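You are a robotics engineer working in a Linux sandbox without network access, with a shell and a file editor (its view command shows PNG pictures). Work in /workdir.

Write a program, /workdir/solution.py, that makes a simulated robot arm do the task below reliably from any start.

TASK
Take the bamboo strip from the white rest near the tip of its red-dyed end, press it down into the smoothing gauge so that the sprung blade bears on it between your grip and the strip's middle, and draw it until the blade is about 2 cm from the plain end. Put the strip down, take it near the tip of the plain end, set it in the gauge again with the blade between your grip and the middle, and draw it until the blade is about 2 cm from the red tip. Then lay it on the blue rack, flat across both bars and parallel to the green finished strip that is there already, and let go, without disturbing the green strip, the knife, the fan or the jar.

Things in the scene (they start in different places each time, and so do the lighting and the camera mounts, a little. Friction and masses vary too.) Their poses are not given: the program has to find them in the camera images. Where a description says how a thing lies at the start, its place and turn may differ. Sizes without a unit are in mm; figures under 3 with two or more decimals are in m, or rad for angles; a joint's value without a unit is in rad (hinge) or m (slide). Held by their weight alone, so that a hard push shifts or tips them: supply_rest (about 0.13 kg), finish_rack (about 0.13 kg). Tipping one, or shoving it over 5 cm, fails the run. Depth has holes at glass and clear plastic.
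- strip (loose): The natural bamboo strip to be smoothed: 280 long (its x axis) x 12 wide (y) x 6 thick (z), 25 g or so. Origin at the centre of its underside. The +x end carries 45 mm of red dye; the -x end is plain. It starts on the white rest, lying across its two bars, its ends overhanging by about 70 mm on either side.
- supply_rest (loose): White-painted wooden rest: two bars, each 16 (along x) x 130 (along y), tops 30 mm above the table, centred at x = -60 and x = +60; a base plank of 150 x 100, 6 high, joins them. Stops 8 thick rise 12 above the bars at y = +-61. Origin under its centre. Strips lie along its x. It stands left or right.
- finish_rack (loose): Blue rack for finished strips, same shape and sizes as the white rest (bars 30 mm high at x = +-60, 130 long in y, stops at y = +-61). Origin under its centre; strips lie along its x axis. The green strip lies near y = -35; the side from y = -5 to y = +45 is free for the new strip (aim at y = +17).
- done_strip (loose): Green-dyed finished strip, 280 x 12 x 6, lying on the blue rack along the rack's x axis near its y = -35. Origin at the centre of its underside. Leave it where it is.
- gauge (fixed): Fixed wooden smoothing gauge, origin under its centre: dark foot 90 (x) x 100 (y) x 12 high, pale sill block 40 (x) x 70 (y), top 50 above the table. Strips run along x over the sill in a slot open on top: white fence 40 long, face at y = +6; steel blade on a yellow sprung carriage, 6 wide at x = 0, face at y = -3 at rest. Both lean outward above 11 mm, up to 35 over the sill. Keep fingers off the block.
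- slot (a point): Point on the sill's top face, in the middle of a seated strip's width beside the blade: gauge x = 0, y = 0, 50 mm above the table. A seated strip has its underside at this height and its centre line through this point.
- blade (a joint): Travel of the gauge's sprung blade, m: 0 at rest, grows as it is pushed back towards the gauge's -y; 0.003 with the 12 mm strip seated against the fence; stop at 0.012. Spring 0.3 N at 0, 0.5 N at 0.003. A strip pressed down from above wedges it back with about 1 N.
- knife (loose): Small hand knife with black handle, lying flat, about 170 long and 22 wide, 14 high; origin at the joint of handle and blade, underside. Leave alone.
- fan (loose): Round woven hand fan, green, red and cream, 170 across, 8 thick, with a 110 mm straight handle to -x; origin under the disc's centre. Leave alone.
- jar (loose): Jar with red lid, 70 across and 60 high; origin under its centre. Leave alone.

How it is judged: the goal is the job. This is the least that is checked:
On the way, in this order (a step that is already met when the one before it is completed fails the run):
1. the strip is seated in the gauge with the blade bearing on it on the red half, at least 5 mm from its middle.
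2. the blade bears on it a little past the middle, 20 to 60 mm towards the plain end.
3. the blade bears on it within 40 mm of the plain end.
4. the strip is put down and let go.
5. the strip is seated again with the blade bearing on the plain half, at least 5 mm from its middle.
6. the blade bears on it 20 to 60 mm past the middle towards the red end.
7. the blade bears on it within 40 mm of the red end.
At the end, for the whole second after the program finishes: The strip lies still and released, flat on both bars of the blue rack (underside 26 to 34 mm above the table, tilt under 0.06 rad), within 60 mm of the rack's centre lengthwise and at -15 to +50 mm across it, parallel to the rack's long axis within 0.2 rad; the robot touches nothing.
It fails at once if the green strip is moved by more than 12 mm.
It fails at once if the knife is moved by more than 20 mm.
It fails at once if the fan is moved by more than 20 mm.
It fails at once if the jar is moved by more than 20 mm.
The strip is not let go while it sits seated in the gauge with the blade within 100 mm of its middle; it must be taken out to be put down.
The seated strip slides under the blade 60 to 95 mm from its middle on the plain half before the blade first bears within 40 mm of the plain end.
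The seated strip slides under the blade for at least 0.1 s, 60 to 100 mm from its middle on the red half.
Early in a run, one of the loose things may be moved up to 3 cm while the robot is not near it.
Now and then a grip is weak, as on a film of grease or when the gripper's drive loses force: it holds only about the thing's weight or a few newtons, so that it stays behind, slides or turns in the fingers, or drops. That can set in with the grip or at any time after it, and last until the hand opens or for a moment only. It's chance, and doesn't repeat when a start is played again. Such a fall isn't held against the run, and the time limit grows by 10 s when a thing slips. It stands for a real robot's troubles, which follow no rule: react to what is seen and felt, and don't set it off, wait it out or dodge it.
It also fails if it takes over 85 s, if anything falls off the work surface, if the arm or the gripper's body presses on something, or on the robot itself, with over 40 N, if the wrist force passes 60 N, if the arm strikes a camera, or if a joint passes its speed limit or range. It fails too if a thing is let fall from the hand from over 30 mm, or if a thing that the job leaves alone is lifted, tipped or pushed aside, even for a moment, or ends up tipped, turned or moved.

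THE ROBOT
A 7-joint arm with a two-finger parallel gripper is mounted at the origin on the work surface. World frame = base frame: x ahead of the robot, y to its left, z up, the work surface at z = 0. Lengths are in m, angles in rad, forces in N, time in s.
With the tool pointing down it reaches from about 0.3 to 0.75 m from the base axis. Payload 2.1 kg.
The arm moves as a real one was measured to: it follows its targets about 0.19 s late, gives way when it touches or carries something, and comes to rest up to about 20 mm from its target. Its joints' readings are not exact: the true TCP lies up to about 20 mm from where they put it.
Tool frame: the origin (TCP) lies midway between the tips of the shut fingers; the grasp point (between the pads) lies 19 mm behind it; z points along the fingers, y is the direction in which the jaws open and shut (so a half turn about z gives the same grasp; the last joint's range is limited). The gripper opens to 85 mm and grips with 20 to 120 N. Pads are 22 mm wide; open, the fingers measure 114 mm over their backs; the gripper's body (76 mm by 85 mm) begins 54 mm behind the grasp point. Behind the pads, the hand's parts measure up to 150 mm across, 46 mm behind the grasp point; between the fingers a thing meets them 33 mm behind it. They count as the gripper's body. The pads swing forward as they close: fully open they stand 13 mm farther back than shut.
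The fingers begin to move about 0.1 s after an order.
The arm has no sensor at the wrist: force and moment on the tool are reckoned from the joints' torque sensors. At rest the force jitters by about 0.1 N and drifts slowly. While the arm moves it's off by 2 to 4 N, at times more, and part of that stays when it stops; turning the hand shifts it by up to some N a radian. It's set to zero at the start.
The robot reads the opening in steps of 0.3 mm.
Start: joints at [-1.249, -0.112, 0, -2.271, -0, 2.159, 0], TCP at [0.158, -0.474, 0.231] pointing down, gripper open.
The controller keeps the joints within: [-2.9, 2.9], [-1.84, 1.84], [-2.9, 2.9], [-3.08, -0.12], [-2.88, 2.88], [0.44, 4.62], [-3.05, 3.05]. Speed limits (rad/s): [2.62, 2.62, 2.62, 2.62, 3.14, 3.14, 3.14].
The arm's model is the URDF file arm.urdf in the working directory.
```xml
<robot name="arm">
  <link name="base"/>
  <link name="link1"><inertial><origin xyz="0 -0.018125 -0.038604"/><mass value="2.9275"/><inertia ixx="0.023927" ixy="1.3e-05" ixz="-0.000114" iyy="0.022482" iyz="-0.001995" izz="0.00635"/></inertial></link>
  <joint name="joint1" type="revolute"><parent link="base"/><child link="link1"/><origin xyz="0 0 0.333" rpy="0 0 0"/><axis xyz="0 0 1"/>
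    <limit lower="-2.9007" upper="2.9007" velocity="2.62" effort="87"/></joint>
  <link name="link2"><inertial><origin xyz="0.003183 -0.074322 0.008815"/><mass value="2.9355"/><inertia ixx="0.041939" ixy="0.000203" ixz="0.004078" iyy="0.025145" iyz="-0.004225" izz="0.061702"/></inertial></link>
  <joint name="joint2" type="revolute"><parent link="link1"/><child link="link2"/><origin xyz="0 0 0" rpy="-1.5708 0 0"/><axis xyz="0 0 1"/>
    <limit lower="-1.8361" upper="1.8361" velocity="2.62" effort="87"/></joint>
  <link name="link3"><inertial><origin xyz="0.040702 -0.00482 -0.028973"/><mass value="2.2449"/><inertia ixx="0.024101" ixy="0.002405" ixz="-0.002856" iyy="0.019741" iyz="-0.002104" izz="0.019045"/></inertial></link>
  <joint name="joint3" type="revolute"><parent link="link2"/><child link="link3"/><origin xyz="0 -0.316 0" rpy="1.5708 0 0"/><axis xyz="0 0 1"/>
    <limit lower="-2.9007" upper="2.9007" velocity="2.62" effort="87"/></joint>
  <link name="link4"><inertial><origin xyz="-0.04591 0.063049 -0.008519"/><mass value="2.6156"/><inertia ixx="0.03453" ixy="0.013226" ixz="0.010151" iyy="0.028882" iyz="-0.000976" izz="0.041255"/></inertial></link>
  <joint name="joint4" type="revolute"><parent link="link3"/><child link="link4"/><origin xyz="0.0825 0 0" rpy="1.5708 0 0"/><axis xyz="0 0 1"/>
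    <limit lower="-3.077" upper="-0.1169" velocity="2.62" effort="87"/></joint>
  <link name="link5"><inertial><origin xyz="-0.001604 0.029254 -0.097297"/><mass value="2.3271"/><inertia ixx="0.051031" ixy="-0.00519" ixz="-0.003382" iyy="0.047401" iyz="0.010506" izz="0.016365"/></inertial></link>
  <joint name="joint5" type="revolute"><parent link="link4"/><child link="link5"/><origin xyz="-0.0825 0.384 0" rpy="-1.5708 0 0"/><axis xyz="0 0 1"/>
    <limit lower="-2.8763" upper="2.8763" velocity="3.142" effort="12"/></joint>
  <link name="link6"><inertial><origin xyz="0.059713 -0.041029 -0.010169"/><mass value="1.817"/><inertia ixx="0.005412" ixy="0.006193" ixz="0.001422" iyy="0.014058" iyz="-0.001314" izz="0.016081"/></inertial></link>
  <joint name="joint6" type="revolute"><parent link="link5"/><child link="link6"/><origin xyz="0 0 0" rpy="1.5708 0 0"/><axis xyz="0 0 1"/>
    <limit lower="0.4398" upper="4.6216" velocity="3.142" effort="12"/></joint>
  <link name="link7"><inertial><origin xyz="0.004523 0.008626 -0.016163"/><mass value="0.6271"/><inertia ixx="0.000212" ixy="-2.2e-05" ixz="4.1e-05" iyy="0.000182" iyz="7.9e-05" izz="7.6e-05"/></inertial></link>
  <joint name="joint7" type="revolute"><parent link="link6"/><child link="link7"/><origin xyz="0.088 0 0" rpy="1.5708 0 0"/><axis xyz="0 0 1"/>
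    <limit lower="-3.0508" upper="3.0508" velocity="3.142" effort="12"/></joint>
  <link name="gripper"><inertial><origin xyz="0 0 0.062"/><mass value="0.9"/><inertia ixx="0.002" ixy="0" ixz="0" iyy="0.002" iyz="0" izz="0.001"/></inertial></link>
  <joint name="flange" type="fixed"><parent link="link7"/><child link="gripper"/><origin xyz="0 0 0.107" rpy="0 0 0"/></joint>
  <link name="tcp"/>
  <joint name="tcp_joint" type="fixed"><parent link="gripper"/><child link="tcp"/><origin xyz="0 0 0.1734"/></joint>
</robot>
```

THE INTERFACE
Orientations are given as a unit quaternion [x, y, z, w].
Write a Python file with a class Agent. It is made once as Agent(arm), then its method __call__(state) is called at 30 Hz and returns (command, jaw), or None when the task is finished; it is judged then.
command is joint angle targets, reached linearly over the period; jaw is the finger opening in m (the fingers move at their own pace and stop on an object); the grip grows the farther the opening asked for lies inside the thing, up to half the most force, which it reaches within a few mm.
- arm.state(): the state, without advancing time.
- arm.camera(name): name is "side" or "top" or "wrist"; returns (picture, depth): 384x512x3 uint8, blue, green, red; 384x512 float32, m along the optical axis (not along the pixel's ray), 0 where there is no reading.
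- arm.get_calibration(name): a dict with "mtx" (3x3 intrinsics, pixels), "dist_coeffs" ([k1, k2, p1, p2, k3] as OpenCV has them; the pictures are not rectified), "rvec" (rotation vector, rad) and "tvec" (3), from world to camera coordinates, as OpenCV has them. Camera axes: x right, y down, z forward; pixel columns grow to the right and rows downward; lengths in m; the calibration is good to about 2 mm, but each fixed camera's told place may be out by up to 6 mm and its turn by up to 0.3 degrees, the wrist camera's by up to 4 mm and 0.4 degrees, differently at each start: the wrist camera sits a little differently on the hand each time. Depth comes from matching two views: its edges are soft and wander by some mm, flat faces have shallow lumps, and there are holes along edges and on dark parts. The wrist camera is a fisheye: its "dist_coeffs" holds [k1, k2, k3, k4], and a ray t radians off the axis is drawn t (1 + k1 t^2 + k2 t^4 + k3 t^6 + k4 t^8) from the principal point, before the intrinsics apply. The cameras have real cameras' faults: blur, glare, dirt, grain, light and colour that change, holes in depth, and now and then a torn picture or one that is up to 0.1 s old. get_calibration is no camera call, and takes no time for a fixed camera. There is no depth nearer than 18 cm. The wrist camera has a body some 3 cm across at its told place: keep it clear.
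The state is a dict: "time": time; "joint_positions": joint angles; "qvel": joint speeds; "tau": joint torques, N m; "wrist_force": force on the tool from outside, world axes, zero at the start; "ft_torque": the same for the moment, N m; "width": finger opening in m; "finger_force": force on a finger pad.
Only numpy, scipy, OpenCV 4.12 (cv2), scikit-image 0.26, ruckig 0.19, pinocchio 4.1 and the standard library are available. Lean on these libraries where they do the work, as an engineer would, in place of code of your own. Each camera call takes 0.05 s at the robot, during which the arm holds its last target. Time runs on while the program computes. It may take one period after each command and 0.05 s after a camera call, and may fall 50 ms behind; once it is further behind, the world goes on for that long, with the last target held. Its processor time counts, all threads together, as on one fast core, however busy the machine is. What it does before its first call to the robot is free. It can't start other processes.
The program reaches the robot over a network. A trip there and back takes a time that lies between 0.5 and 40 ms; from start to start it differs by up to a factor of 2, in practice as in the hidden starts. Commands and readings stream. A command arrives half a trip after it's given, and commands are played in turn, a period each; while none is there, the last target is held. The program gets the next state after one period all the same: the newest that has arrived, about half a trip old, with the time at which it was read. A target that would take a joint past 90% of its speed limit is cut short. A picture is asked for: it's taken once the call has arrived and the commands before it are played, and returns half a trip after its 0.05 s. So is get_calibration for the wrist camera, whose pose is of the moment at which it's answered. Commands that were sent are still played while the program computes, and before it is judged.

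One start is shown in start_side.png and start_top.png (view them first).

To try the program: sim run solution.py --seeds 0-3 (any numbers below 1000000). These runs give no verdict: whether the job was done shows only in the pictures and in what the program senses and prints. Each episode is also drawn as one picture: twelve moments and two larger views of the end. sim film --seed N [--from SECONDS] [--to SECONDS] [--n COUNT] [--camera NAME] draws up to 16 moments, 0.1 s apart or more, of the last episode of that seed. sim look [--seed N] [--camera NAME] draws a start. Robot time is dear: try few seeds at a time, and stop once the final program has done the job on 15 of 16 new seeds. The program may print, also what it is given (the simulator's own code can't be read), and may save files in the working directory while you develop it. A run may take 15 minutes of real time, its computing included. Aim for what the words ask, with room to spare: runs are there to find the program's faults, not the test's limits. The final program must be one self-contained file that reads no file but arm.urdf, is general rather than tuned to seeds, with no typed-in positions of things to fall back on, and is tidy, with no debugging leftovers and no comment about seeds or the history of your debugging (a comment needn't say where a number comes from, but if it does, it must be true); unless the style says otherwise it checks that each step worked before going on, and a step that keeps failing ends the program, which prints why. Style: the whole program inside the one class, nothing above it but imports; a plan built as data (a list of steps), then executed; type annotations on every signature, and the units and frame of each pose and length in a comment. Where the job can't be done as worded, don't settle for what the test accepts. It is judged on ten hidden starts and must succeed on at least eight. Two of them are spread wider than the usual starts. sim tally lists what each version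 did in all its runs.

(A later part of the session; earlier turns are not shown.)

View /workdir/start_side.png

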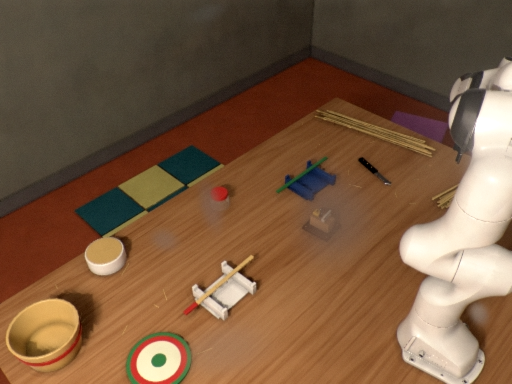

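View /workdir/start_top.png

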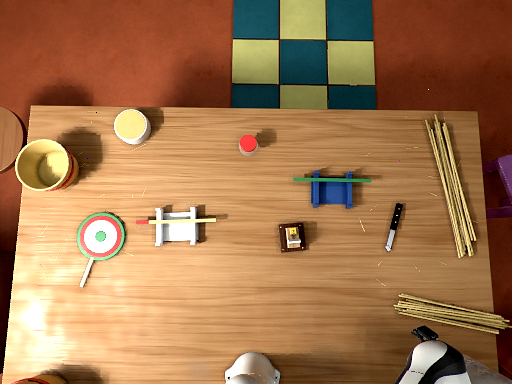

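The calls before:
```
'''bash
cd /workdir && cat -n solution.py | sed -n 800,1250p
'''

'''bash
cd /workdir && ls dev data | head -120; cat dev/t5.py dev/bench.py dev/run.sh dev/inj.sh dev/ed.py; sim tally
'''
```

```text
   800	                return
   801	            self.pose, self.offset, self.cov = before
   802	        raise self.Failed(f"the {unseen[0]} is not seen where it should be")
   803	
   804	    def photograph(self) -> tuple[np.ndarray, np.ndarray]:
   805	        """Take a wrist picture and its depth, and note how the joints and fingers stood."""
   806	        shot = self.arm.camera("wrist")
   807	        state = self.arm.state()
   808	        self.seen = np.array(state["joint_positions"])
   809	        self.place_fingers(state["width"])
   810	        return shot
   811	
   812	    def digest(self, picture: np.ndarray, depth: np.ndarray, names: tuple,
   813	               search: dict) -> dict[str, float]:
   814	        """Correct the filter from one picture. Returns the share of each thing's edges found."""
   815	        self.cov[:7, :7] += np.eye(7) * 0.0004 ** 2
   816	        self.cov[-1] = self.cov[:, -1] = 0
   817	        self.cov[-1, -1] = 0.4 ** 2
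   818	        self.fit_table(depth)
   819	        if not names:
   820	            return {}
   821	        image = self.soften(picture)
   822	        for name, reach in search.items():
   823	            self.search(image, depth, name, reach)
   824	        moved = np.zeros(self.STATES)
   825	        for reach in (4.0, 3.0, 2.0) if search else (3.5, 2.0):  # pixels
   826	            edges = [self.measure_edges(image, name, reach) for name in names]
   827	            rows, misses, sigmas, proper = (np.concatenate(part) for part in zip(*edges))
   828	            misses = misses + rows[:, :-1] @ moved[:-1]
   829	            for scale in (reach / 2, reach / 3, reach / 4):
   830	                left = misses - rows @ moved
   831	                weights = 1 / (sigmas * (1 + (left / scale) ** 2))
   832	                cov = self.correct(rows * weights[:, None], left * weights, moved)
   833	        self.cov = cov
   834	        found = (np.abs(misses - rows @ moved) < 1.2) & proper
   835	        parts = np.split(found, np.cumsum([len(edge[1]) for edge in edges])[:-1])
   836	        return {name: part.sum() / max(len(part), 6) for name, part in zip(names, parts)}
   837	
   838	    @staticmethod
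   839	    def soften(picture: np.ndarray) -> np.ndarray:
   840	        """The picture with its grain smoothed."""
   841	        return cv2.GaussianBlur(picture.astype(np.float32), (0, 0), 0.6)
   842	
   843	    def fit_table(self, depth: np.ndarray) -> None:
   844	        """Correct the filter so that the table in a wrist depth picture lies at world z = 0."""
   845	        camera = self.world("camera")
   846	        local = (self.rays[::4, ::4] * depth[::4, ::4, None]).reshape(-1, 3)
   847	        points = self.apply(camera, local[local[:, 2] > 0]) - [*camera.translation[:2], 0]
   848	        points = points[(np.abs(points[:, 2]) < 0.05) & (np.hypot(*points.T[:2]) < 0.35)]
   849	        design = np.c_[points[:, :2], np.ones(len(points))]
   850	        flat = np.ones(len(points), bool)
   851	        for tolerance in (0.012, 0.006, 0.003, 0.0025, 0.0025):
   852	            plane = np.linalg.lstsq(design[flat], points[flat, 2], rcond=None)[0]
   853	            flat = np.abs(design @ plane - points[:, 2]) < tolerance
   854	        if flat.sum() < max(150, 0.5 * len(points)):
   855	            return
   856	        sample = design[flat][::flat.sum() // 30]
   857	        local = self.apply(camera.inverse(),
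   858	                           np.c_[sample[:, :2] + camera.translation[:2], sample @ plane])
   859	        moved, sigma = np.zeros(self.STATES), 0.0015
   860	        for _ in range(2):
   861	            points = self.apply(self.world("camera"), local)
   862	            up = np.tile([0, 0, 1.0], (len(points), 1))
   863	            rows = np.c_[up, np.cross(points, up)] @ self.twists("camera")
   864	            cov = self.correct(rows / sigma, -points[:, 2] / sigma, moved)
   865	        self.cov = cov
   866	
   867	    # ------------------------------------------------------------------ models and their edges
   868	
   869	    def build_shapes(self) -> dict[str, list[tuple[pin.SE3, np.ndarray, int]]]:
   870	        """Each thing as boxes: pose in the thing's frame, half sizes (m) and colour number."""
   871	        def rack(colour: str) -> list[tuple]:
   872	            return ([(colour, 0, 0, 3, 150, 100, 6, 0)]
   873	                    + [(colour, x, 0, 15, 16, 130, 30, 0) for x in (-60, 60)]
   874	                    + [(colour, x, y, 36, 16, 8, 12, 0) for x in (-60, 60) for y in (-61, 61)])
   875	
   876	        def finger(sign: int) -> list[tuple]:
   877	            return [("black", 0, sign * 3.5, -19, 22, 7, 38, 0),
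   878	                    ("unknown", 0, sign * 12, -20, 22, 10, 34, 0),
   879	                    ("unknown", 0, sign * 30, -57, 40, 56, 38, 0)]
   880	
   881	        # Colour, centre and size in the thing's frame (mm), and turn about its x (rad).
   882	        boxes = {
   883	            "table": [("table", 500, 0, -50, 3000, 3000, 100, 0)],
   884	            "gauge": [("foot", 0, 0, 6, 90, 100, 12, 0), ("block", 0, 0, 31, 40, 70, 38, 0),
   885	                      ("white", 0, 12, 55.5, 40, 12, 11, 0),
   886	                      ("white", 0, 12.1, 69.2, 40, 5, 20.5, -0.375),
   887	                      ("unknown", 0, -24, 56, 22, 26, 12, 0), ("unknown", 0, -9, 56, 12, 6, 12, 0),
   888	                      ("unknown", 0, -12, 73, 7, 4, 26, 0.4)]
   889	            + [("brass", x, y, 12.5, 6.5, 6.5, 1, 0) for x in (-35.5, 35.5) for y in (-40.5, 40.5)],
   890	            "rest": rack("white"),
   891	            "rack": rack("blue"),
   892	            "green": [("green", 0, 0, 3, 280, 12, 6, 0)],
   893	            "left": finger(1),
   894	            "right": finger(-1),
   895	            "palm": [("unknown", 0, 0, -115, 30, 150, 84, 0)],
   896	        }
   897	        return {name: [self.box(*part) for part in parts] for name, parts in boxes.items()}
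   898	
   899	    def box(self, colour: str, *figures: float) -> tuple[pin.SE3, np.ndarray, int]:
   900	        """A box from its colour, centre and size (mm) and its turn about x (rad)."""
   901	        centre, size = np.array(figures[:3]) / 1e3, np.array(figures[3:6]) / 1e3
   902	        return (pin.SE3(pin.rpy.rpyToMatrix(float(figures[6]), 0, 0), centre), size / 2,
   903	                list(self.COLOURS).index(colour))
   904	
   905	    def shape_strip(self, height: float) -> None:
   906	        """Model the strip lying flat (`height` THICK) or on its edge (WIDE); z stays up."""
   907	        z, y = height * 1e3, (self.THICK + self.WIDE - height) * 1e3  # mm
   908	        self.shapes["strip"] = [self.box("bamboo", -22.5, 0, z / 2, 235, y, z, 0),
   909	                                self.box("red", 117.5, 0, z / 2, 45, y, z, 0)]
   910	        nodes = [((x, 0, height), (0, y / 2e3, 0), (0, 0, 1), (0.01, 0, -1),
   911	                  list(self.COLOURS).index("node")) for x in self.NODES]
   912	        self.edges["strip"] = tuple(np.concatenate(columns) for columns in zip(
   913	            self.cut_edges(self.shapes["strip"]), zip(*nodes)))
   914	
   915	    @staticmethod
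   916	    def cut_edges(boxes: list[tuple[pin.SE3, np.ndarray, int]]) -> tuple[np.ndarray, ...]:
   917	        """Cut the boxes' edges into short pieces. Returns their middles and half-length vectors
   918	        (thing's frame, m), the normals of the two faces at each, and their colour numbers."""
   919	        pieces = []
   920	        for pose, half, colour in boxes:
   921	            for axis in range(3):
   922	                along, a, b = np.roll(pose.rotation.T, -axis, axis=0)
   923	                length, reach_a, reach_b = np.roll(half, -axis)
   924	                count = max(1, round(length / 0.006))
   925	                for u in (np.arange(count) + 0.5) / count * 2 - 1:
   926	                    for i, j in ((1, 1), (1, -1), (-1, 1), (-1, -1)):
   927	                        middle = (pose.translation + u * length * along
   928	                                  + i * reach_a * a + j * reach_b * b)
   929	                        pieces.append((middle, along * length / count, i * a, j * b, colour))
   930	        return tuple(np.array(column) for column in zip(*pieces))
   931	
   932	    def place_fingers(self, width: float) -> None:
   933	        """Put the pads at this opening (m); they swing back on their links as they open."""
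   934	        link, shut = 0.057, -0.1  # length (m) and angle when shut (rad) that give 13 mm at 85 mm
   935	        back = link * (np.cos(shut) - np.sqrt(1 - (width / 2 / link + np.sin(shut)) ** 2))
   936	        self.pose["left"] = self.frame([0, width / 2, -back], 0)
   937	        self.pose["right"] = self.frame([0, -width / 2, -back], 0)
   938	
   939	    def cast(self, origin: np.ndarray, directions: np.ndarray) -> tuple[np.ndarray, np.ndarray]:
   940	        """Colour number and distance (in direction lengths) of what rays (world) meet first."""
   941	        rays = directions.reshape(-1, 3).T.astype(np.float32)
   942	        poses, halves, colours = zip(*[
   943	            ((place * pose).inverse(), half, colour) for name, boxes in self.shapes.items()
   944	            for place in [self.world(name)] for pose, half, colour in boxes])
   945	        starts = np.array([pose.act(origin) for pose in poses], np.float32)[..., None]
   946	        slopes = 1 / (np.array([pose.rotation for pose in poses], np.float32) @ rays + 1e-12)
   947	        spans = np.abs(np.array(halves, np.float32)[..., None] * slopes)
   948	        near, far = (-starts * slopes - spans).max(axis=1), (-starts * slopes + spans).min(axis=1)
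   949	        near[(near > far) | (near < 0)] = np.inf
   950	        shape = directions.shape[:-1]
   951	        return np.array(colours)[near.argmin(axis=0)].reshape(shape), near.min(axis=0).reshape(shape)
   952	
   953	    def outline(self, name: str) -> tuple[np.ndarray, ...]:
   954	        """The pieces of a thing's outline that the wrist camera should see: middles and
   955	        half-length vectors (world, m), outward unit normals in the picture, the direction in
   956	        which the colour should change going outward, and which pieces are dark lines instead."""
   957	        pose, camera = self.world(name), self.world("camera")
   958	        middles, halves, a, b, colours = self.edges[name]
   959	        view = middles - pose.actInv(camera.translation)
   960	        keep = ((view * a).sum(axis=1) < 0) != ((view * b).sum(axis=1) < 0)
   961	        view, halves, outward = (v[keep] @ pose.rotation.T for v in (view, halves, a + b))
   962	        colours = colours[keep]
   963	        aside = np.cross(view, halves)
   964	        aside *= (np.sign((aside * outward).sum(axis=1)) * np.linalg.norm(view, axis=1)
   965	                  / np.linalg.norm(aside, axis=1) / self.focal[0])[:, None]  # one pixel outward
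   966	        probes = [view + u * halves + v * aside for v in (-1.2, 1.8) for u in (-0.5, 0.5)]
   967	        met, distance = self.cast(camera.translation, np.array(probes + [view]))
   968	        bamboo, node, unknown = map(list(self.COLOURS).index, ("bamboo", "node", "unknown"))
   969	        middles = view + camera.translation
   970	        inside = np.where(colours == node, bamboo, colours)
   971	        pixels = self.project(middles, camera)
   972	        tangents = self.project(middles + halves, camera) - pixels
   973	        lengths = np.linalg.norm(tangents, axis=1)
   974	        normals = tangents[:, ::-1] * [1, -1] / np.maximum(lengths, 1e-9)[:, None]
   975	        normals *= np.sign(((self.project(middles + aside, camera) - pixels)
   976	                            * normals).sum(axis=1))[:, None]
   977	        keep = ((met[0] == inside) & (met[1] == inside) & (met[2] == met[3])
   978	                & (met[2] != colours) & (met[2] != unknown) & (colours != unknown)
   979	                & (distance[4] > 0.99) & (lengths > 1.2)
   980	                & (np.abs(pixels - self.centre) < [200, 180]).all(axis=1))
   981	        palette = np.log(list(self.COLOURS.values()))
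   982	        change = palette[met[2][keep]] - palette[colours[keep]]
   983	        change -= 0.5 * change.mean(axis=1, keepdims=True)  # hue is steadier than brightness
   984	        change /= np.linalg.norm(change, axis=1, keepdims=True)
   985	        return middles[keep], halves[keep], normals[keep], change, colours[keep] == node
   986	
   987	    def measure_edges(self, image: np.ndarray, name: str, reach: float) -> tuple[np.ndarray, ...]:
   988	        """Find a thing's outline within `reach` pixels of where it should be. Returns each
   989	        piece's motion per filter state, its miss and that miss's deviation (pixels), and whether
   990	        it looks as it should. Pieces in burnt-out parts of the picture are left out."""
   991	        middles, halves, normals, change, lines = self.outline(name)
   992	        if not len(middles):
   993	            return np.zeros((0, self.STATES)), np.zeros(0), np.zeros(0), np.zeros(0, bool)
   994	        camera = self.world("camera")
   995	        steps = np.arange(-reach - 2, reach + 2.01, 0.5)
   996	        along = self.project(middles[:, None] + np.linspace(-0.6, 0.6, 5)[:, None] * halves[:, None],
   997	                             camera)
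   998	        grid = along[:, :, None] + steps[:, None] * normals[:, None, None]
   999	        profiles = cv2.remap(image, grid.reshape(len(grid), -1, 2).astype(np.float32), None,
  1000	                             cv2.INTER_LINEAR).reshape(*grid.shape[:3], 3).mean(axis=1)
  1001	        level = profiles.mean(axis=1, keepdims=True) + 10
  1002	        bright = profiles @ self.LUMA / (level @ self.LUMA)
  1003	        steps, rises = steps[3:-3], bright[:, 4:-2] - bright[:, 2:-4]
  1004	        tints = ((profiles[:, 4:-2] - profiles[:, 2:-4]) / level * change[:, None]).sum(axis=2)
  1005	
  1006	        # The right change of colour tells an edge; brightness, which is sharper, then places it.
  1007	        rough, strength = self.peak(tints, steps, 0.0, 0.7 * reach)
  1008	        fine, contrast = self.peak(np.abs(rises), steps, rough[:, None], 1.2)
  1009	        sharp = (contrast > 0.03) & (np.abs(fine - rough) < 1.8)
  1010	        misses = np.where(sharp, fine, rough)
  1011	        sigmas = np.where(sharp, np.hypot(0.35, 0.02 / (contrast + 1e-6)), 1.2)
  1012	        proper = strength > 0.015
  1013	        sigmas[~proper] = np.inf
  1014	        # Glare can wash the colour out; a clear step in brightness close by then stands in.
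  1015	        plain, step = self.peak(np.abs(rises), steps, 0.0, 1.2)
  1016	        washed = (strength < 0.3 * step) & (step > 0.06) & (np.abs(plain) < 1.5)
  1017	        misses[washed], sigmas[washed] = plain[washed], 0.6
  1018	        dips = np.minimum(bright[:, :-6], bright[:, 6:]) - bright[:, 3:-3]
  1019	        place, dip = self.peak(np.where(dips > 0, bright[:, :-6] + bright[:, 6:]
< truncated lines 221-245 >
...) -> float:
  1045	        """Move a thing to the pose nearby at which its outline best fits the picture: shifted by
  1046	        up to `reach` (m) and turned on its support or, in the hand, slid and pivoted. Returns the
  1047	        fit's score, about one for each piece of outline found."""
  1048	        pose, camera = self.world(name), self.world("camera")
  1049	        middles, halves, normals, change, lines = self.outline(name)
  1050	        if not len(middles):
  1051	            return 0.0
  1052	        across = (np.abs(halves @ pose.rotation[:, 0]) < 0.002) & (name in ("strip", "green"))
  1053	        if self.parent[name] == "hand":
  1054	            pivot, weights = self.world("hand") * self.pinch(), np.where(across, 1.0, 0.03)
  1055	            turns = np.outer(np.r_[np.arange(-20, 24), np.arange(24, 70, 2)] / 100, [0, 1, 0])
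  1056	            shifts = np.outer(np.arange(-20, 5) * 0.0015, [1, 0, 0])
  1057	            moved = np.tanh(np.abs(turns[:, [1]]) / 0.05) + np.tanh(np.abs(shifts[:, 0]) / 0.004)
  1058	            tip = pose.act(np.array([-self.end * self.HALF, 0, 0]))
  1059	            tip_heights = [pivot.act(pin.exp3(turn) @ pivot.actInv(tip))[2] for turn in turns]
  1060	            # A slip is believed only on the evidence of some edges, and not through the table.
  1061	            handicap = 0.7 * moved + 9 * (np.array(tip_heights)[:, None] < -0.012)
  1062	        else:
  1063	            pivot, weights = pose, np.where(across, 5.0, 1.0)
  1064	            turns = np.outer(np.linspace(-1, 1, 9), [0, 0, 0.24 if name == "gauge" else 0.08])
  1065	            span = np.arange(-reach, reach + 1e-6, 0.003)
  1066	            shifts = np.array([[x, y, 0] for x in span for y in span])
  1067	            handicap = 2 * np.tanh(np.linalg.norm(shifts, axis=1) / 0.02)
  1068	        smooth = cv2.GaussianBlur(image, (0, 0), 0.9)
  1069	        level = cv2.blur(smooth, (7, 7)) + 10
  1070	        slopes = [cv2.Sobel(smooth, -1, *order, scale=1 / 8) / level for order in ((1, 0), (0, 1))]
  1071	        # The camera looks along the strip, so the node lines run across the picture.
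  1072	        grey = cv2.blur(cv2.cvtColor(image, cv2.COLOR_BGR2GRAY), (5, 1))
  1073	        dips = cv2.dilate(cv2.morphologyEx(grey, cv2.MORPH_BLACKHAT, np.ones((5, 1))) / (grey + 10),
  1074	                          np.ones((3, 1)))
  1075	        local, eye = self.apply(pivot.inverse(), middles), pivot.inverse() * camera
  1076	        scores = []
  1077	        for turn in turns:
  1078	            points = (local + shifts[:, None]) @ pin.exp3(turn).T
  1079	            pixels = self.project(points, eye).astype(np.float32)
  1080	            outward = sum(cv2.remap(slope, pixels, None, cv2.INTER_LINEAR) * normals[:, [k]]
  1081	                          for k, slope in enumerate(slopes))
  1082	            rise = np.einsum("knc,nc->kn", outward, change)
  1083	            # Glare may turn the contrast at a strip's end round.
  1084	            rise[:, across] = np.maximum(rise[:, across], np.abs(outward[:, across] @ self.LUMA))
  1085	            rise[:, lines] = 1.5 * cv2.remap(dips, pixels, None, cv2.INTER_LINEAR)[:, lines]
  1086	            score = np.tanh(rise / 0.06)
  1087	            if name == "strip" and not self.end:  # far enough away for its depth to be read
  1088	                expected = (points - eye.translation) @ eye.rotation[:, 2]
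  1089	                inner, outer = (np.abs(cv2.remap(depth, (pixels + out * normals).astype(np.float32),
  1090	                                                 None, cv2.INTER_NEAREST) - expected) < 0.004
  1091	                                for out in (-2.0, 2.0))
  1092	                score += 0.7 * (inner & ~outer)
  1093	            scores.append(score @ weights)
  1094	        i, j = np.unravel_index((np.array(scores) - handicap).argmax(), (len(turns), len(shifts)))
  1095	        shift = pin.SE3(pin.exp3(turns[i]), np.zeros(3)) * self.frame(shifts[j], 0)
  1096	        self.pose[name] = self.pose[name] * pose.inverse() * pivot * shift * pivot.inverse() * pose
  1097	        if self.parent[name] == "hand" and moved[i, j] > 0.8:
  1098	            self.loosen_grip([0.002, 0.0003, 0.002, 0, 0.02, 0.005])
  1099	        return float(scores[i][j])
  1100	
  1101	    def set_lens(self, calibration: dict) -> None:
  1102	        """Take the wrist camera's fisheye lens, and tabulate each pixel's ray at unit depth."""
  1103	        matrix = np.array(calibration["mtx"])
  1104	        self.focal, self.centre = np.diag(matrix)[:2], matrix[:2, 2]
  1105	        self.fisheye = np.r_[np.ravel(calibration["dist_coeffs"])[::-1], 1]
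  1106	        flat = (np.dstack(np.meshgrid(np.arange(512), np.arange(384))) - self.centre) / self.focal
  1107	        radius = np.linalg.norm(flat, axis=2) + 1e-9
  1108	        angles = np.linspace(0, 1.3, 300)
  1109	        angle = np.interp(radius, angles * np.polyval(self.fisheye, angles ** 2), angles)
  1110	        self.rays = np.dstack([flat * (np.tan(angle) / radius)[..., None], np.ones_like(radius)])
  1111	        self.rays[angle > 1.15] = 0
  1112	
  1113	    def project(self, points: np.ndarray, camera: pin.SE3) -> np.ndarray:
  1114	        """Wrist picture pixels of points (..., 3) given in the same frame as the camera pose."""
  1115	        local = (points - camera.translation) @ camera.rotation
  1116	        radius = np.sqrt(local[..., 0] ** 2 + local[..., 1] ** 2) + 1e-12
  1117	        angle = np.arctan2(radius, local[..., 2])
  1118	        scale = angle * np.polyval(self.fisheye, angle * angle) / radius
  1119	        return local[..., :2] * scale[..., None] * self.focal + self.centre
  1120	
  1121	    # ------------------------------------------------------------------ the top camera
  1122	
  1123	    def find_things(self, shots: list[tuple[np.ndarray, np.ndarray]], calibration: dict) -> None:
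  1124	        """Set the things' poses by matching their shapes in a height map and their colours."""
  1125	        height, colour = self.height_map(shots, calibration)
  1126	
  1127	        def hue(pose: pin.SE3, x: float, y: float, size_x: float, size_y: float) -> np.ndarray:
  1128	            """Log of the mean blue, green and red over a rectangle in a thing's frame (m)."""
  1129	            cells = self.cells(pose, self.stencil([(x, y, size_x, size_y, 1)])[0])
  1130	            return np.log([map_coordinates(colour[..., k], cells, order=1).mean() + 5
  1131	                           for k in range(3)])
  1132	
  1133	        # Stencils: centre x, y and size x, y of rectangles in the thing's frame (m), and weight.
  1134	        pair = (-1, 1)
  1135	        bars = ([(s * 0.06, 0, 0.014, 0.13, 0.5) for s in pair]
  1136	                + [(s * x, 0, 0.012, 0.13, -0.2) for s in pair for x in (0.038, 0.082)]
  1137	                + [(s * 0.06, t * 0.075, 0.014, 0.015, -0.05) for s in pair for t in pair])
  1138	        strip = ([(0, 0, 0.28, 0.009, 1)] + [(0, s * 0.018, 0.28, 0.009, -0.4) for s in pair]
  1139	                 + [(s * 0.152, 0, 0.024, 0.009, -0.1) for s in pair])
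  1140	        block = ([(0, 0, 0.04, 0.07, 1)] + [(s * 0.036, 0, 0.018, 0.1, -0.3) for s in pair]
  1141	                 + [(0, s * 0.05, 0.05, 0.015, -0.2) for s in pair])
  1142	        half_turn = self.frame([0, 0, 0], np.pi)
  1143	        low = np.clip(height / 0.03, 0, 1) * (cv2.dilate(height, np.ones((3, 3))) < 0.052)
  1144	        strips = self.match(low, strip, 2, 0.45)
  1145	        racks = self.match(low, bars, 4, 0.0)
  1146	
  1147	        greenness = [hue(pose, 0, 0, 0.2, 0.006) @ [0, 1, -1] for pose in strips]
  1148	        bamboo, green = (strips[k] for k in np.argsort(greenness))
  1149	        if (hue(bamboo, 0.118, 0, 0.03, 0.006) - hue(bamboo, -0.118, 0, 0.03, 0.006)) @ [0, -1, 1] < 0:
  1150	            bamboo = bamboo * half_turn
  1151	        rest, rack = (min(racks, key=lambda pose: np.linalg.norm(pose.translation - on.translation))
  1152	                      for on in (bamboo, green))
  1153	        if rack.actInv(green.translation)[1] > 0:
  1154	            rack = rack * half_turn
  1155	        if rest.rotation[:, 0] @ bamboo.rotation[:, 0] < 0:
  1156	            rest = rest * half_turn
  1157	        for on, under in ((bamboo, rest), (green, rack)):
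  1158	            if np.linalg.norm(on.translation - under.translation) > 0.08:
  1159	                raise self.Failed("the top camera shows a strip that is not on its bars")
  1160	
  1161	        tall = np.clip(height / 0.055, 0, 1) * (cv2.dilate(height, np.ones((11, 11))) < 0.11)
  1162	        blocks = self.match(tall, block, 3, 0.0)
  1163	        # Of the things that tall, only the gauge has a foot darker than its top and the table.
  1164	        rings = np.array([[hue(pose, s * x, 0, 0.012, 0.05)[1] for s in pair]
  1165	                          for pose in blocks for x in (0.008, 0.033, 0.065)]).reshape(-1, 3, 2)
  1166	        top, foot, table = rings.max(axis=2).T
  1167	        gauge = blocks[np.argmax(np.minimum(top, table) - foot)]
  1168	        if (hue(gauge, 0, 0.012, 0.024, 0.012) - hue(gauge, 0, -0.02, 0.016, 0.016)) @ [1, 0, -1] < 0:
  1169	            gauge = gauge * half_turn
  1170	
  1171	        self.pose.update(gauge=gauge, rest=rest, rack=rack, green=self.raised(green, self.BAR_TOP),
  1172	                         strip=self.raised(bamboo, self.BAR_TOP))
  1173	        self.forget("gauge", [0.012, 0.012, 0.0002, 0, 0, 0.15])
  1174	        for name in ("rest", "rack", "green", "strip"):
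  1175	            self.forget(name, [0.012, 0.012, 0.0002, 0, 0.001, 0.05])
  1176	        # Flat things show only in the smoothed map, and black ones leave holes in it.
  1177	        grey = colour @ self.LUMA
  1178	        flat = (cv2.blur(height, (5, 5)) > 0.0065) | (grey < 0.2 * np.median(grey))
  1179	        taken = flat | (height > 0.022)
  1180	        points = np.c_[np.argwhere(taken) * self.MAP_CELL + self.MAP_ORIGIN,
  1181	                       np.where(height > 0.022, height, 0.014)[taken]]
  1182	        self.clutter = points[self.distance_to_models(points, self.TRACKED[1:]) > 0.03]
  1183	
  1184	    def distance_to_models(self, points: np.ndarray, names: tuple) -> np.ndarray:
  1185	        """Distance (m) from points (world) to the nearest box of the named things."""
  1186	        return np.min([np.linalg.norm(np.maximum(
  1187	            np.abs(self.apply((self.world(name) * pose).inverse(), points)) - half, 0), axis=1)
  1188	            for name in names for pose, half, _ in self.shapes[name]], axis=0)
  1189	
  1190	    def height_map(self, shots: list[tuple[np.ndarray, np.ndarray]],
  1191	                   calibration: dict) -> tuple[np.ndarray, np.ndarray]:
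  1192	        """Height over the table (m) and colour, on a world grid at the height of the strips."""
  1193	        camera, matrix = self.camera_pose(calibration), np.array(calibration["mtx"])
  1194	        distortion = np.array(calibration["dist_coeffs"], float)
  1195	        depths = np.array([depth for _, depth in shots])
  1196	        count = (depths > 0).sum(axis=0).astype(np.float32)
  1197	        around = cv2.blur(depths.sum(axis=0), (5, 5)) / np.maximum(cv2.blur(count, (5, 5)), 1e-3)
  1198	        depth = np.where(count > 0, depths.sum(axis=0) / np.maximum(count, 1), around)
  1199	
  1200	        grid = np.indices(self.MAP_SHAPE).reshape(2, -1).T * self.MAP_CELL + self.MAP_ORIGIN
  1201	        local = self.apply(camera.inverse(), np.c_[grid, np.full(len(grid), self.BAR_TOP + 0.003)])
  1202	        to_camera = np.c_[local[1] - local[0], local[self.MAP_SHAPE[1]] - local[0], local[0]]
  1203	        pixels = cv2.initUndistortRectifyMap(matrix, distortion, np.linalg.inv(to_camera),
  1204	                                             np.eye(3), self.MAP_SHAPE[::-1], cv2.CV_32FC2)[0]
  1205	        seen = cv2.remap(depth, pixels, None, cv2.INTER_LINEAR).ravel()
  1206	        points = self.apply(camera, local * (seen / local[:, 2])[:, None])
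  1207	        design = np.c_[points[:, :2], np.ones(len(points))]
  1208	        flat = np.abs(points[:, 2]) < 0.03
  1209	        for tolerance in (0.01, 0.006, 0.005):
  1210	            plane = np.linalg.lstsq(design[flat], points[flat, 2], rcond=None)[0]
  1211	            flat = np.abs(design @ plane - points[:, 2]) < tolerance
  1212	        height = np.where(seen > 0, points[:, 2] - design @ plane, 0)
  1213	        picture = np.mean([picture for picture, _ in shots], axis=0, dtype=np.float32)
  1214	        return (height.reshape(self.MAP_SHAPE).astype(np.float32),
  1215	                cv2.remap(picture, pixels, None, cv2.INTER_LINEAR))
  1216	
  1217	    @staticmethod
  1218	    def stencil(rectangles: list[tuple]) -> tuple[np.ndarray, np.ndarray]:
  1219	        """Points (m) that fill weighted rectangles, and each point's weight."""
  1220	        points, weights = [], []
  1221	        for x, y, size_x, size_y, weight in rectangles:
  1222	            xs, ys = (np.arange(0, size - 0.001, 0.003) for size in (size_x, size_y))
  1223	            points += [(x + u, y + v, 0) for u in xs - xs.mean() for v in ys - ys.mean()]
  1224	            weights += [weight / (len(xs) * len(ys))] * (len(xs) * len(ys))
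  1225	        return np.array(points), np.array(weights)
  1226	
  1227	    def cells(self, pose: pin.SE3, points: np.ndarray) -> np.ndarray:
  1228	        """Map rows and columns of points in a thing's frame (m)."""
  1229	        return ((self.apply(pose, points)[:, :2] - self.MAP_ORIGIN) / self.MAP_CELL).T
  1230	
  1231	    def match(self, field: np.ndarray, rectangles: list[tuple], count: int,
  1232	              least: float) -> list[pin.SE3]:
  1233	        """The best separate poses (world, up to a half turn) of a stencil on a map."""
  1234	        points, weights = self.stencil(rectangles)
  1235	        padded = [fft.next_fast_len(size + 40) for size in field.shape]
  1236	        spectrum = fft.rfft2(field.astype(np.float32), padded)
  1237	        best, turn = np.full(field.shape, -1.0), np.zeros(field.shape)
  1238	        for yaw in np.linspace(0, np.pi, 48, endpoint=False):
  1239	            kernel = np.zeros(padded, np.float32)
  1240	            cells = np.rint(self.cells(self.frame([*self.MAP_ORIGIN, 0], yaw), points)).astype(int)
  1241	            np.add.at(kernel, tuple(-cells), weights)
  1242	            score = fft.irfft2(spectrum * fft.rfft2(kernel), padded)[:len(field), :field.shape[1]]
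  1243	            turn[score > best] = yaw
  1244	            best = np.maximum(best, score)
  1245	        centres = np.indices(self.MAP_SHAPE).reshape(2, -1).T * self.MAP_CELL + self.MAP_ORIGIN
  1246	        centres = np.c_[centres, np.zeros(len(centres))]
  1247	        extent = np.abs(points).max(axis=0) + 0.01
  1248	        poses = []
  1249	        for _ in range(count):
  1250	            k = best.argmax()
```

```text
data:
e1.pkl
e1_id.npy
e2.pkl
e2_id.npy
old
run0.pkl
run1.pkl
run10.pkl
run11.pkl
run12.pkl
run13.pkl
run2.pkl
run20.pkl
run21.pkl
run22.pkl
run23.pkl
run24.pkl
run25.pkl
run3.pkl
run4.pkl
run5.pkl
run6.pkl
run7.pkl
run8.pkl
run9.pkl
s0.pkl
s1.pkl
s10.pkl
s11.pkl
s2.pkl
s3.pkl
s30.pkl
s31.pkl
s32.pkl
s33.pkl
s34.pkl
s35.pkl
s36.pkl
s37.pkl
s38.pkl
s39.pkl
s4.pkl
s40.pkl
s41.pkl
s42.pkl
s43.pkl
s44.pkl
s45.pkl
s46.pkl
s47.pkl
s48.pkl
s49.pkl
s5.pkl
s50.pkl
s51.pkl
s52.pkl
s53.pkl
s54.pkl
s55.pkl
s56.pkl
s57.pkl
s58.pkl
s59.pkl
s6.pkl
s60.pkl
s61.pkl
s62.pkl
s63.pkl
s64.pkl
s65.pkl
s7.pkl
s8.pkl
s9.pkl

dev:
_inj20.py
_inj21.py
_inj22.py
_inj23.py
_inj24.py
_inj25.py
_run.py
a1.py
a2.py
a3.py
a4.py
a5.py
a6.py
base.py
bench.py
coarse.py
d1.py
d2.py
e1.py
e2.py
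ed.py
fz.py
id.py
id2.py
id3.py
inj.sh
inj.tpl
nodes.py
osim.py
pf.py
rep.py
replay.py
run.sh
snap.py
snap2.py
sum.py
t1.py
t2.py
t3.py
t4.py
t5.py
touch.py
v2.py
viz.py
from viz import *
ims=[]
for i in list(range(12))+list(range(30,66)):
    d=pickle.load(open(f'data/s{i}.pkl','rb'));A=Agent(None);B=Agent(None)
    try:A.find_things(d['top'][:2],d['top_cal'])
    except A.Failed as e:print(i,e);continue
    try:
        B.find_things(d['side'][:2],d['side_cal']);o=[int(1e3*np.linalg.norm((A.pose[n].inverse()*B.pose[n]).act(np.array([.05,0,0]))-[.05,0,0])) for n in('gauge','strip','rack')]
    except A.Failed as e:o='side fails'
    print(i,*[P(A.pose[n])[[0,1,3]] for n in('gauge','rest','strip','rack')],'acc %.0f %.0f'%(A.access(1)*1e3,A.access(-1)*1e3),len(A.clutter),o)
    if i<30:continue
    im=cv2.resize(d['top'][0][0],None,fx=1,fy=1).copy();c=d['top_cal'];pr=lambda p:cv2.projectPoints(np.array(p,float),c['rvec'],c['tvec'],c['mtx'],c['dist_coeffs'])[0][:,0].astype(int)
    for u in pr(A.clutter):im[min(u[1],383),min(max(u[0],0),511)]=(255,0,255)
    for n in('gauge','rack','strip'):
        a,b=pr(A.apply(A.pose[n],np.array([[0,0,.02],[.08,0,.02]])));cv2.line(im,tuple(a),tuple(b),(255,255,0),1)
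    im=im[125:285,110:430].copy();cv2.putText(im,str(i),(3,14),0,.5,(0,0,0),2);ims.append(im)
tile(ims,6)
from rep import *
from multiprocessing import Pool
def state(A):
    return np.array([A.pose['strip'].act(np.array([A.end*.14,0,0]))[0]*1e3,A.droop()*1e3])
def one(seed):
    R,A=load(seed);rng=np.random.default_rng(int(seed));out=[];chain=None;n=[0,0,0,0,0];line=[];ms=1
    for i,L in enumerate(R['looks']):
        if not L['names']:continue
        put(A,L['pre']);dep=L['depth'].astype(np.float32);A.place_fingers(2*A.pose['left'].translation[1])
        if A.end:
            if chain is not None:A.pose['strip']=chain
            sh=A.digest(L['pic'],dep,L['names'],L['search']);chain=A.pose['strip'];ref=state(A);line.append('%.0f/%.0f'%tuple(ref));ms=min(ms,sh['strip'])
            for k in range(2):
                put(A,L['pre']);pv=A.pinch();a,x=((-rng.uniform(.06,.3),0),(0,rng.uniform(.005,.018)))[k]
                if k==0 and 'gauge' in L['names']:a=max(a,-.15)
                A.pose['strip']=pv*pin.SE3(pin.exp3(np.array([0,a,0])),np.array([x,0,0]))*pv.inverse()*chain
                A.digest(L['pic'],dep,L['names'],L['search']);e=abs(state(A)-ref);n[0]+=1
                if e[0]>3 or e[1]>20:n[1+k]+=1
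        else:
            chain=None
            if 'strip' not in L['search']:continue
            sh=A.digest(L['pic'],dep,L['names'],L['search']);ref=A.world('strip');old=L['post'][0]['strip'];ms=min(ms,sh['strip'])
            if np.linalg.norm(ref.translation-old.translation)>.003:out.append('look %d differs %s share %.2f'%(i,((ref.translation-old.translation)*1e3).round(),sh['strip']))
            if L['search']['strip']<.03:continue
            for k in range(2):
                put(A,L['pre']);t=rng.uniform(0,6.3);S=A.frame([.03*np.cos(t),.03*np.sin(t),0],0);A.pose['strip']=S*ref*A.frame([0,0,0],rng.uniform(-.05,.05))
                if k:A.pose['rest']=S*A.pose['rest']
                sh=A.digest(L['pic'],dep,L['names'],L['search']);e=A.world('strip').translation-ref.translation;n[3]+=1
                if np.linalg.norm(e)>.003:n[4]+=1;out.append('look %d perturbed miss %s share %.2f'%(i,(e*1e3).round(),sh['strip']))
    return '%s held %d missed droop %d slide %d | free %d missed %d | minshare %.2f\n   %s\n   %s'%(seed,*n,ms,' '.join(line),out)
if __name__=='__main__':
    for r in Pool(4).imap(one,sys.argv[1:]):print(r)
#!/bin/bash
# usage: run.sh seeds [extra.py]
cd /workdir; cat solution.py dev/wrap.py $2 > dev/_run.py
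sim run dev/_run.py --seeds $1 | tee /tmp/out.txt | grep -v "LOG"
python3 - <<'P'
import re,os
seed=None
for l in open('/tmp/out.txt'):
    m=re.match(r'seed (\d+):',l)
    if m:seed=m[1]
    m=re.search(r'LOG (\S+)',l)
    if m:os.replace(m[1],f'data/run{seed}.pkl')
P
#!/bin/bash
# usage: inj.sh seed "config"
cd /workdir; (cat solution.py dev/wrap.py; sed "s/CONFIG/$2/" dev/inj.tpl) > dev/_inj$1.py
sim run dev/_inj$1.py --seeds $1 > /tmp/inj$1.txt; mv $(grep -o 'data/r[0-9]*.pkl' /tmp/inj$1.txt | tail -1) data/run$1.pkl; echo "== $2"; grep -v "LOG\|1 run\|printed" /tmp/inj$1.txt
s=open('/workdir/solution.py').read()
def rep(a,b,n=1):
    global s
    assert s.count(a)==n,(s.count(a),a)
    s=s.replace(a,b)
def between(a,b,new):
    global s
    i=s.index(a);j=s.index(b,i);s=s[:i]+new+s[j:]
def save():open('/workdir/solution.py','w').write(s)
versions 1-4: 15 runs
version 5, dev/_run.py: 4 runs, on seeds 8-11; peak wrist force 4 N, highest fall 2 mm, largest shift of a thing to be left alone 0 mm
version 6, dev/_run.py: 8 runs, on seeds 0-2,4-7,12; peak wrist force 12 N, highest fall 3 mm, largest shift of a thing to be left alone 3 mm
version 7, dev/_run.py: 4 runs, on seeds 0-1,6,13; peak wrist force 11 N, highest fall 0 mm, largest shift of a thing to be left alone 0 mm
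version 8, dev/_inj20.py: 1 runs, on seeds 20; peak wrist force 4 N, highest fall 75 mm, largest shift of a thing to be left alone 0 mm
version 9, dev/_inj21.py: 1 runs, on seeds 21; peak wrist force 4 N, highest fall 53 mm, largest shift of a thing to be left alone 0 mm
version 10, dev/_inj22.py: 1 runs, on seeds 22; peak wrist force 4 N, highest fall 0 mm, largest shift of a thing to be left alone 0 mm
version 11, dev/_inj23.py: 1 runs, on seeds 23; peak wrist force 25 N, highest fall 2 mm, largest shift of a thing to be left alone 8 mm
version 12, dev/_inj23.py: 1 runs, on seeds 23; peak wrist force 4 N, highest fall 0 mm, largest shift of a thing to be left alone 73 mm
version 13, dev/_inj25.py: 1 runs, on seeds 25; peak wrist force 4 N, highest fall 0 mm, largest shift of a thing to be left alone 1 mm
version 14, dev/_inj21.py: 1 runs, on seeds 21; peak wrist force 6 N, highest fall 46 mm, largest shift of a thing to be left alone 1 mm
version 15, dev/_inj24.py: 1 runs, on seeds 24; peak wrist force 13 N, highest fall 0 mm, largest shift of a thing to be left alone 0 mm
version 16, dev/snap2.py: 36 runs, on seeds 30-65; peak wrist force 0 N, highest fall 0 mm, largest shift of a thing to be left alone 0 mm
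The program as it stands hasn't run.
```

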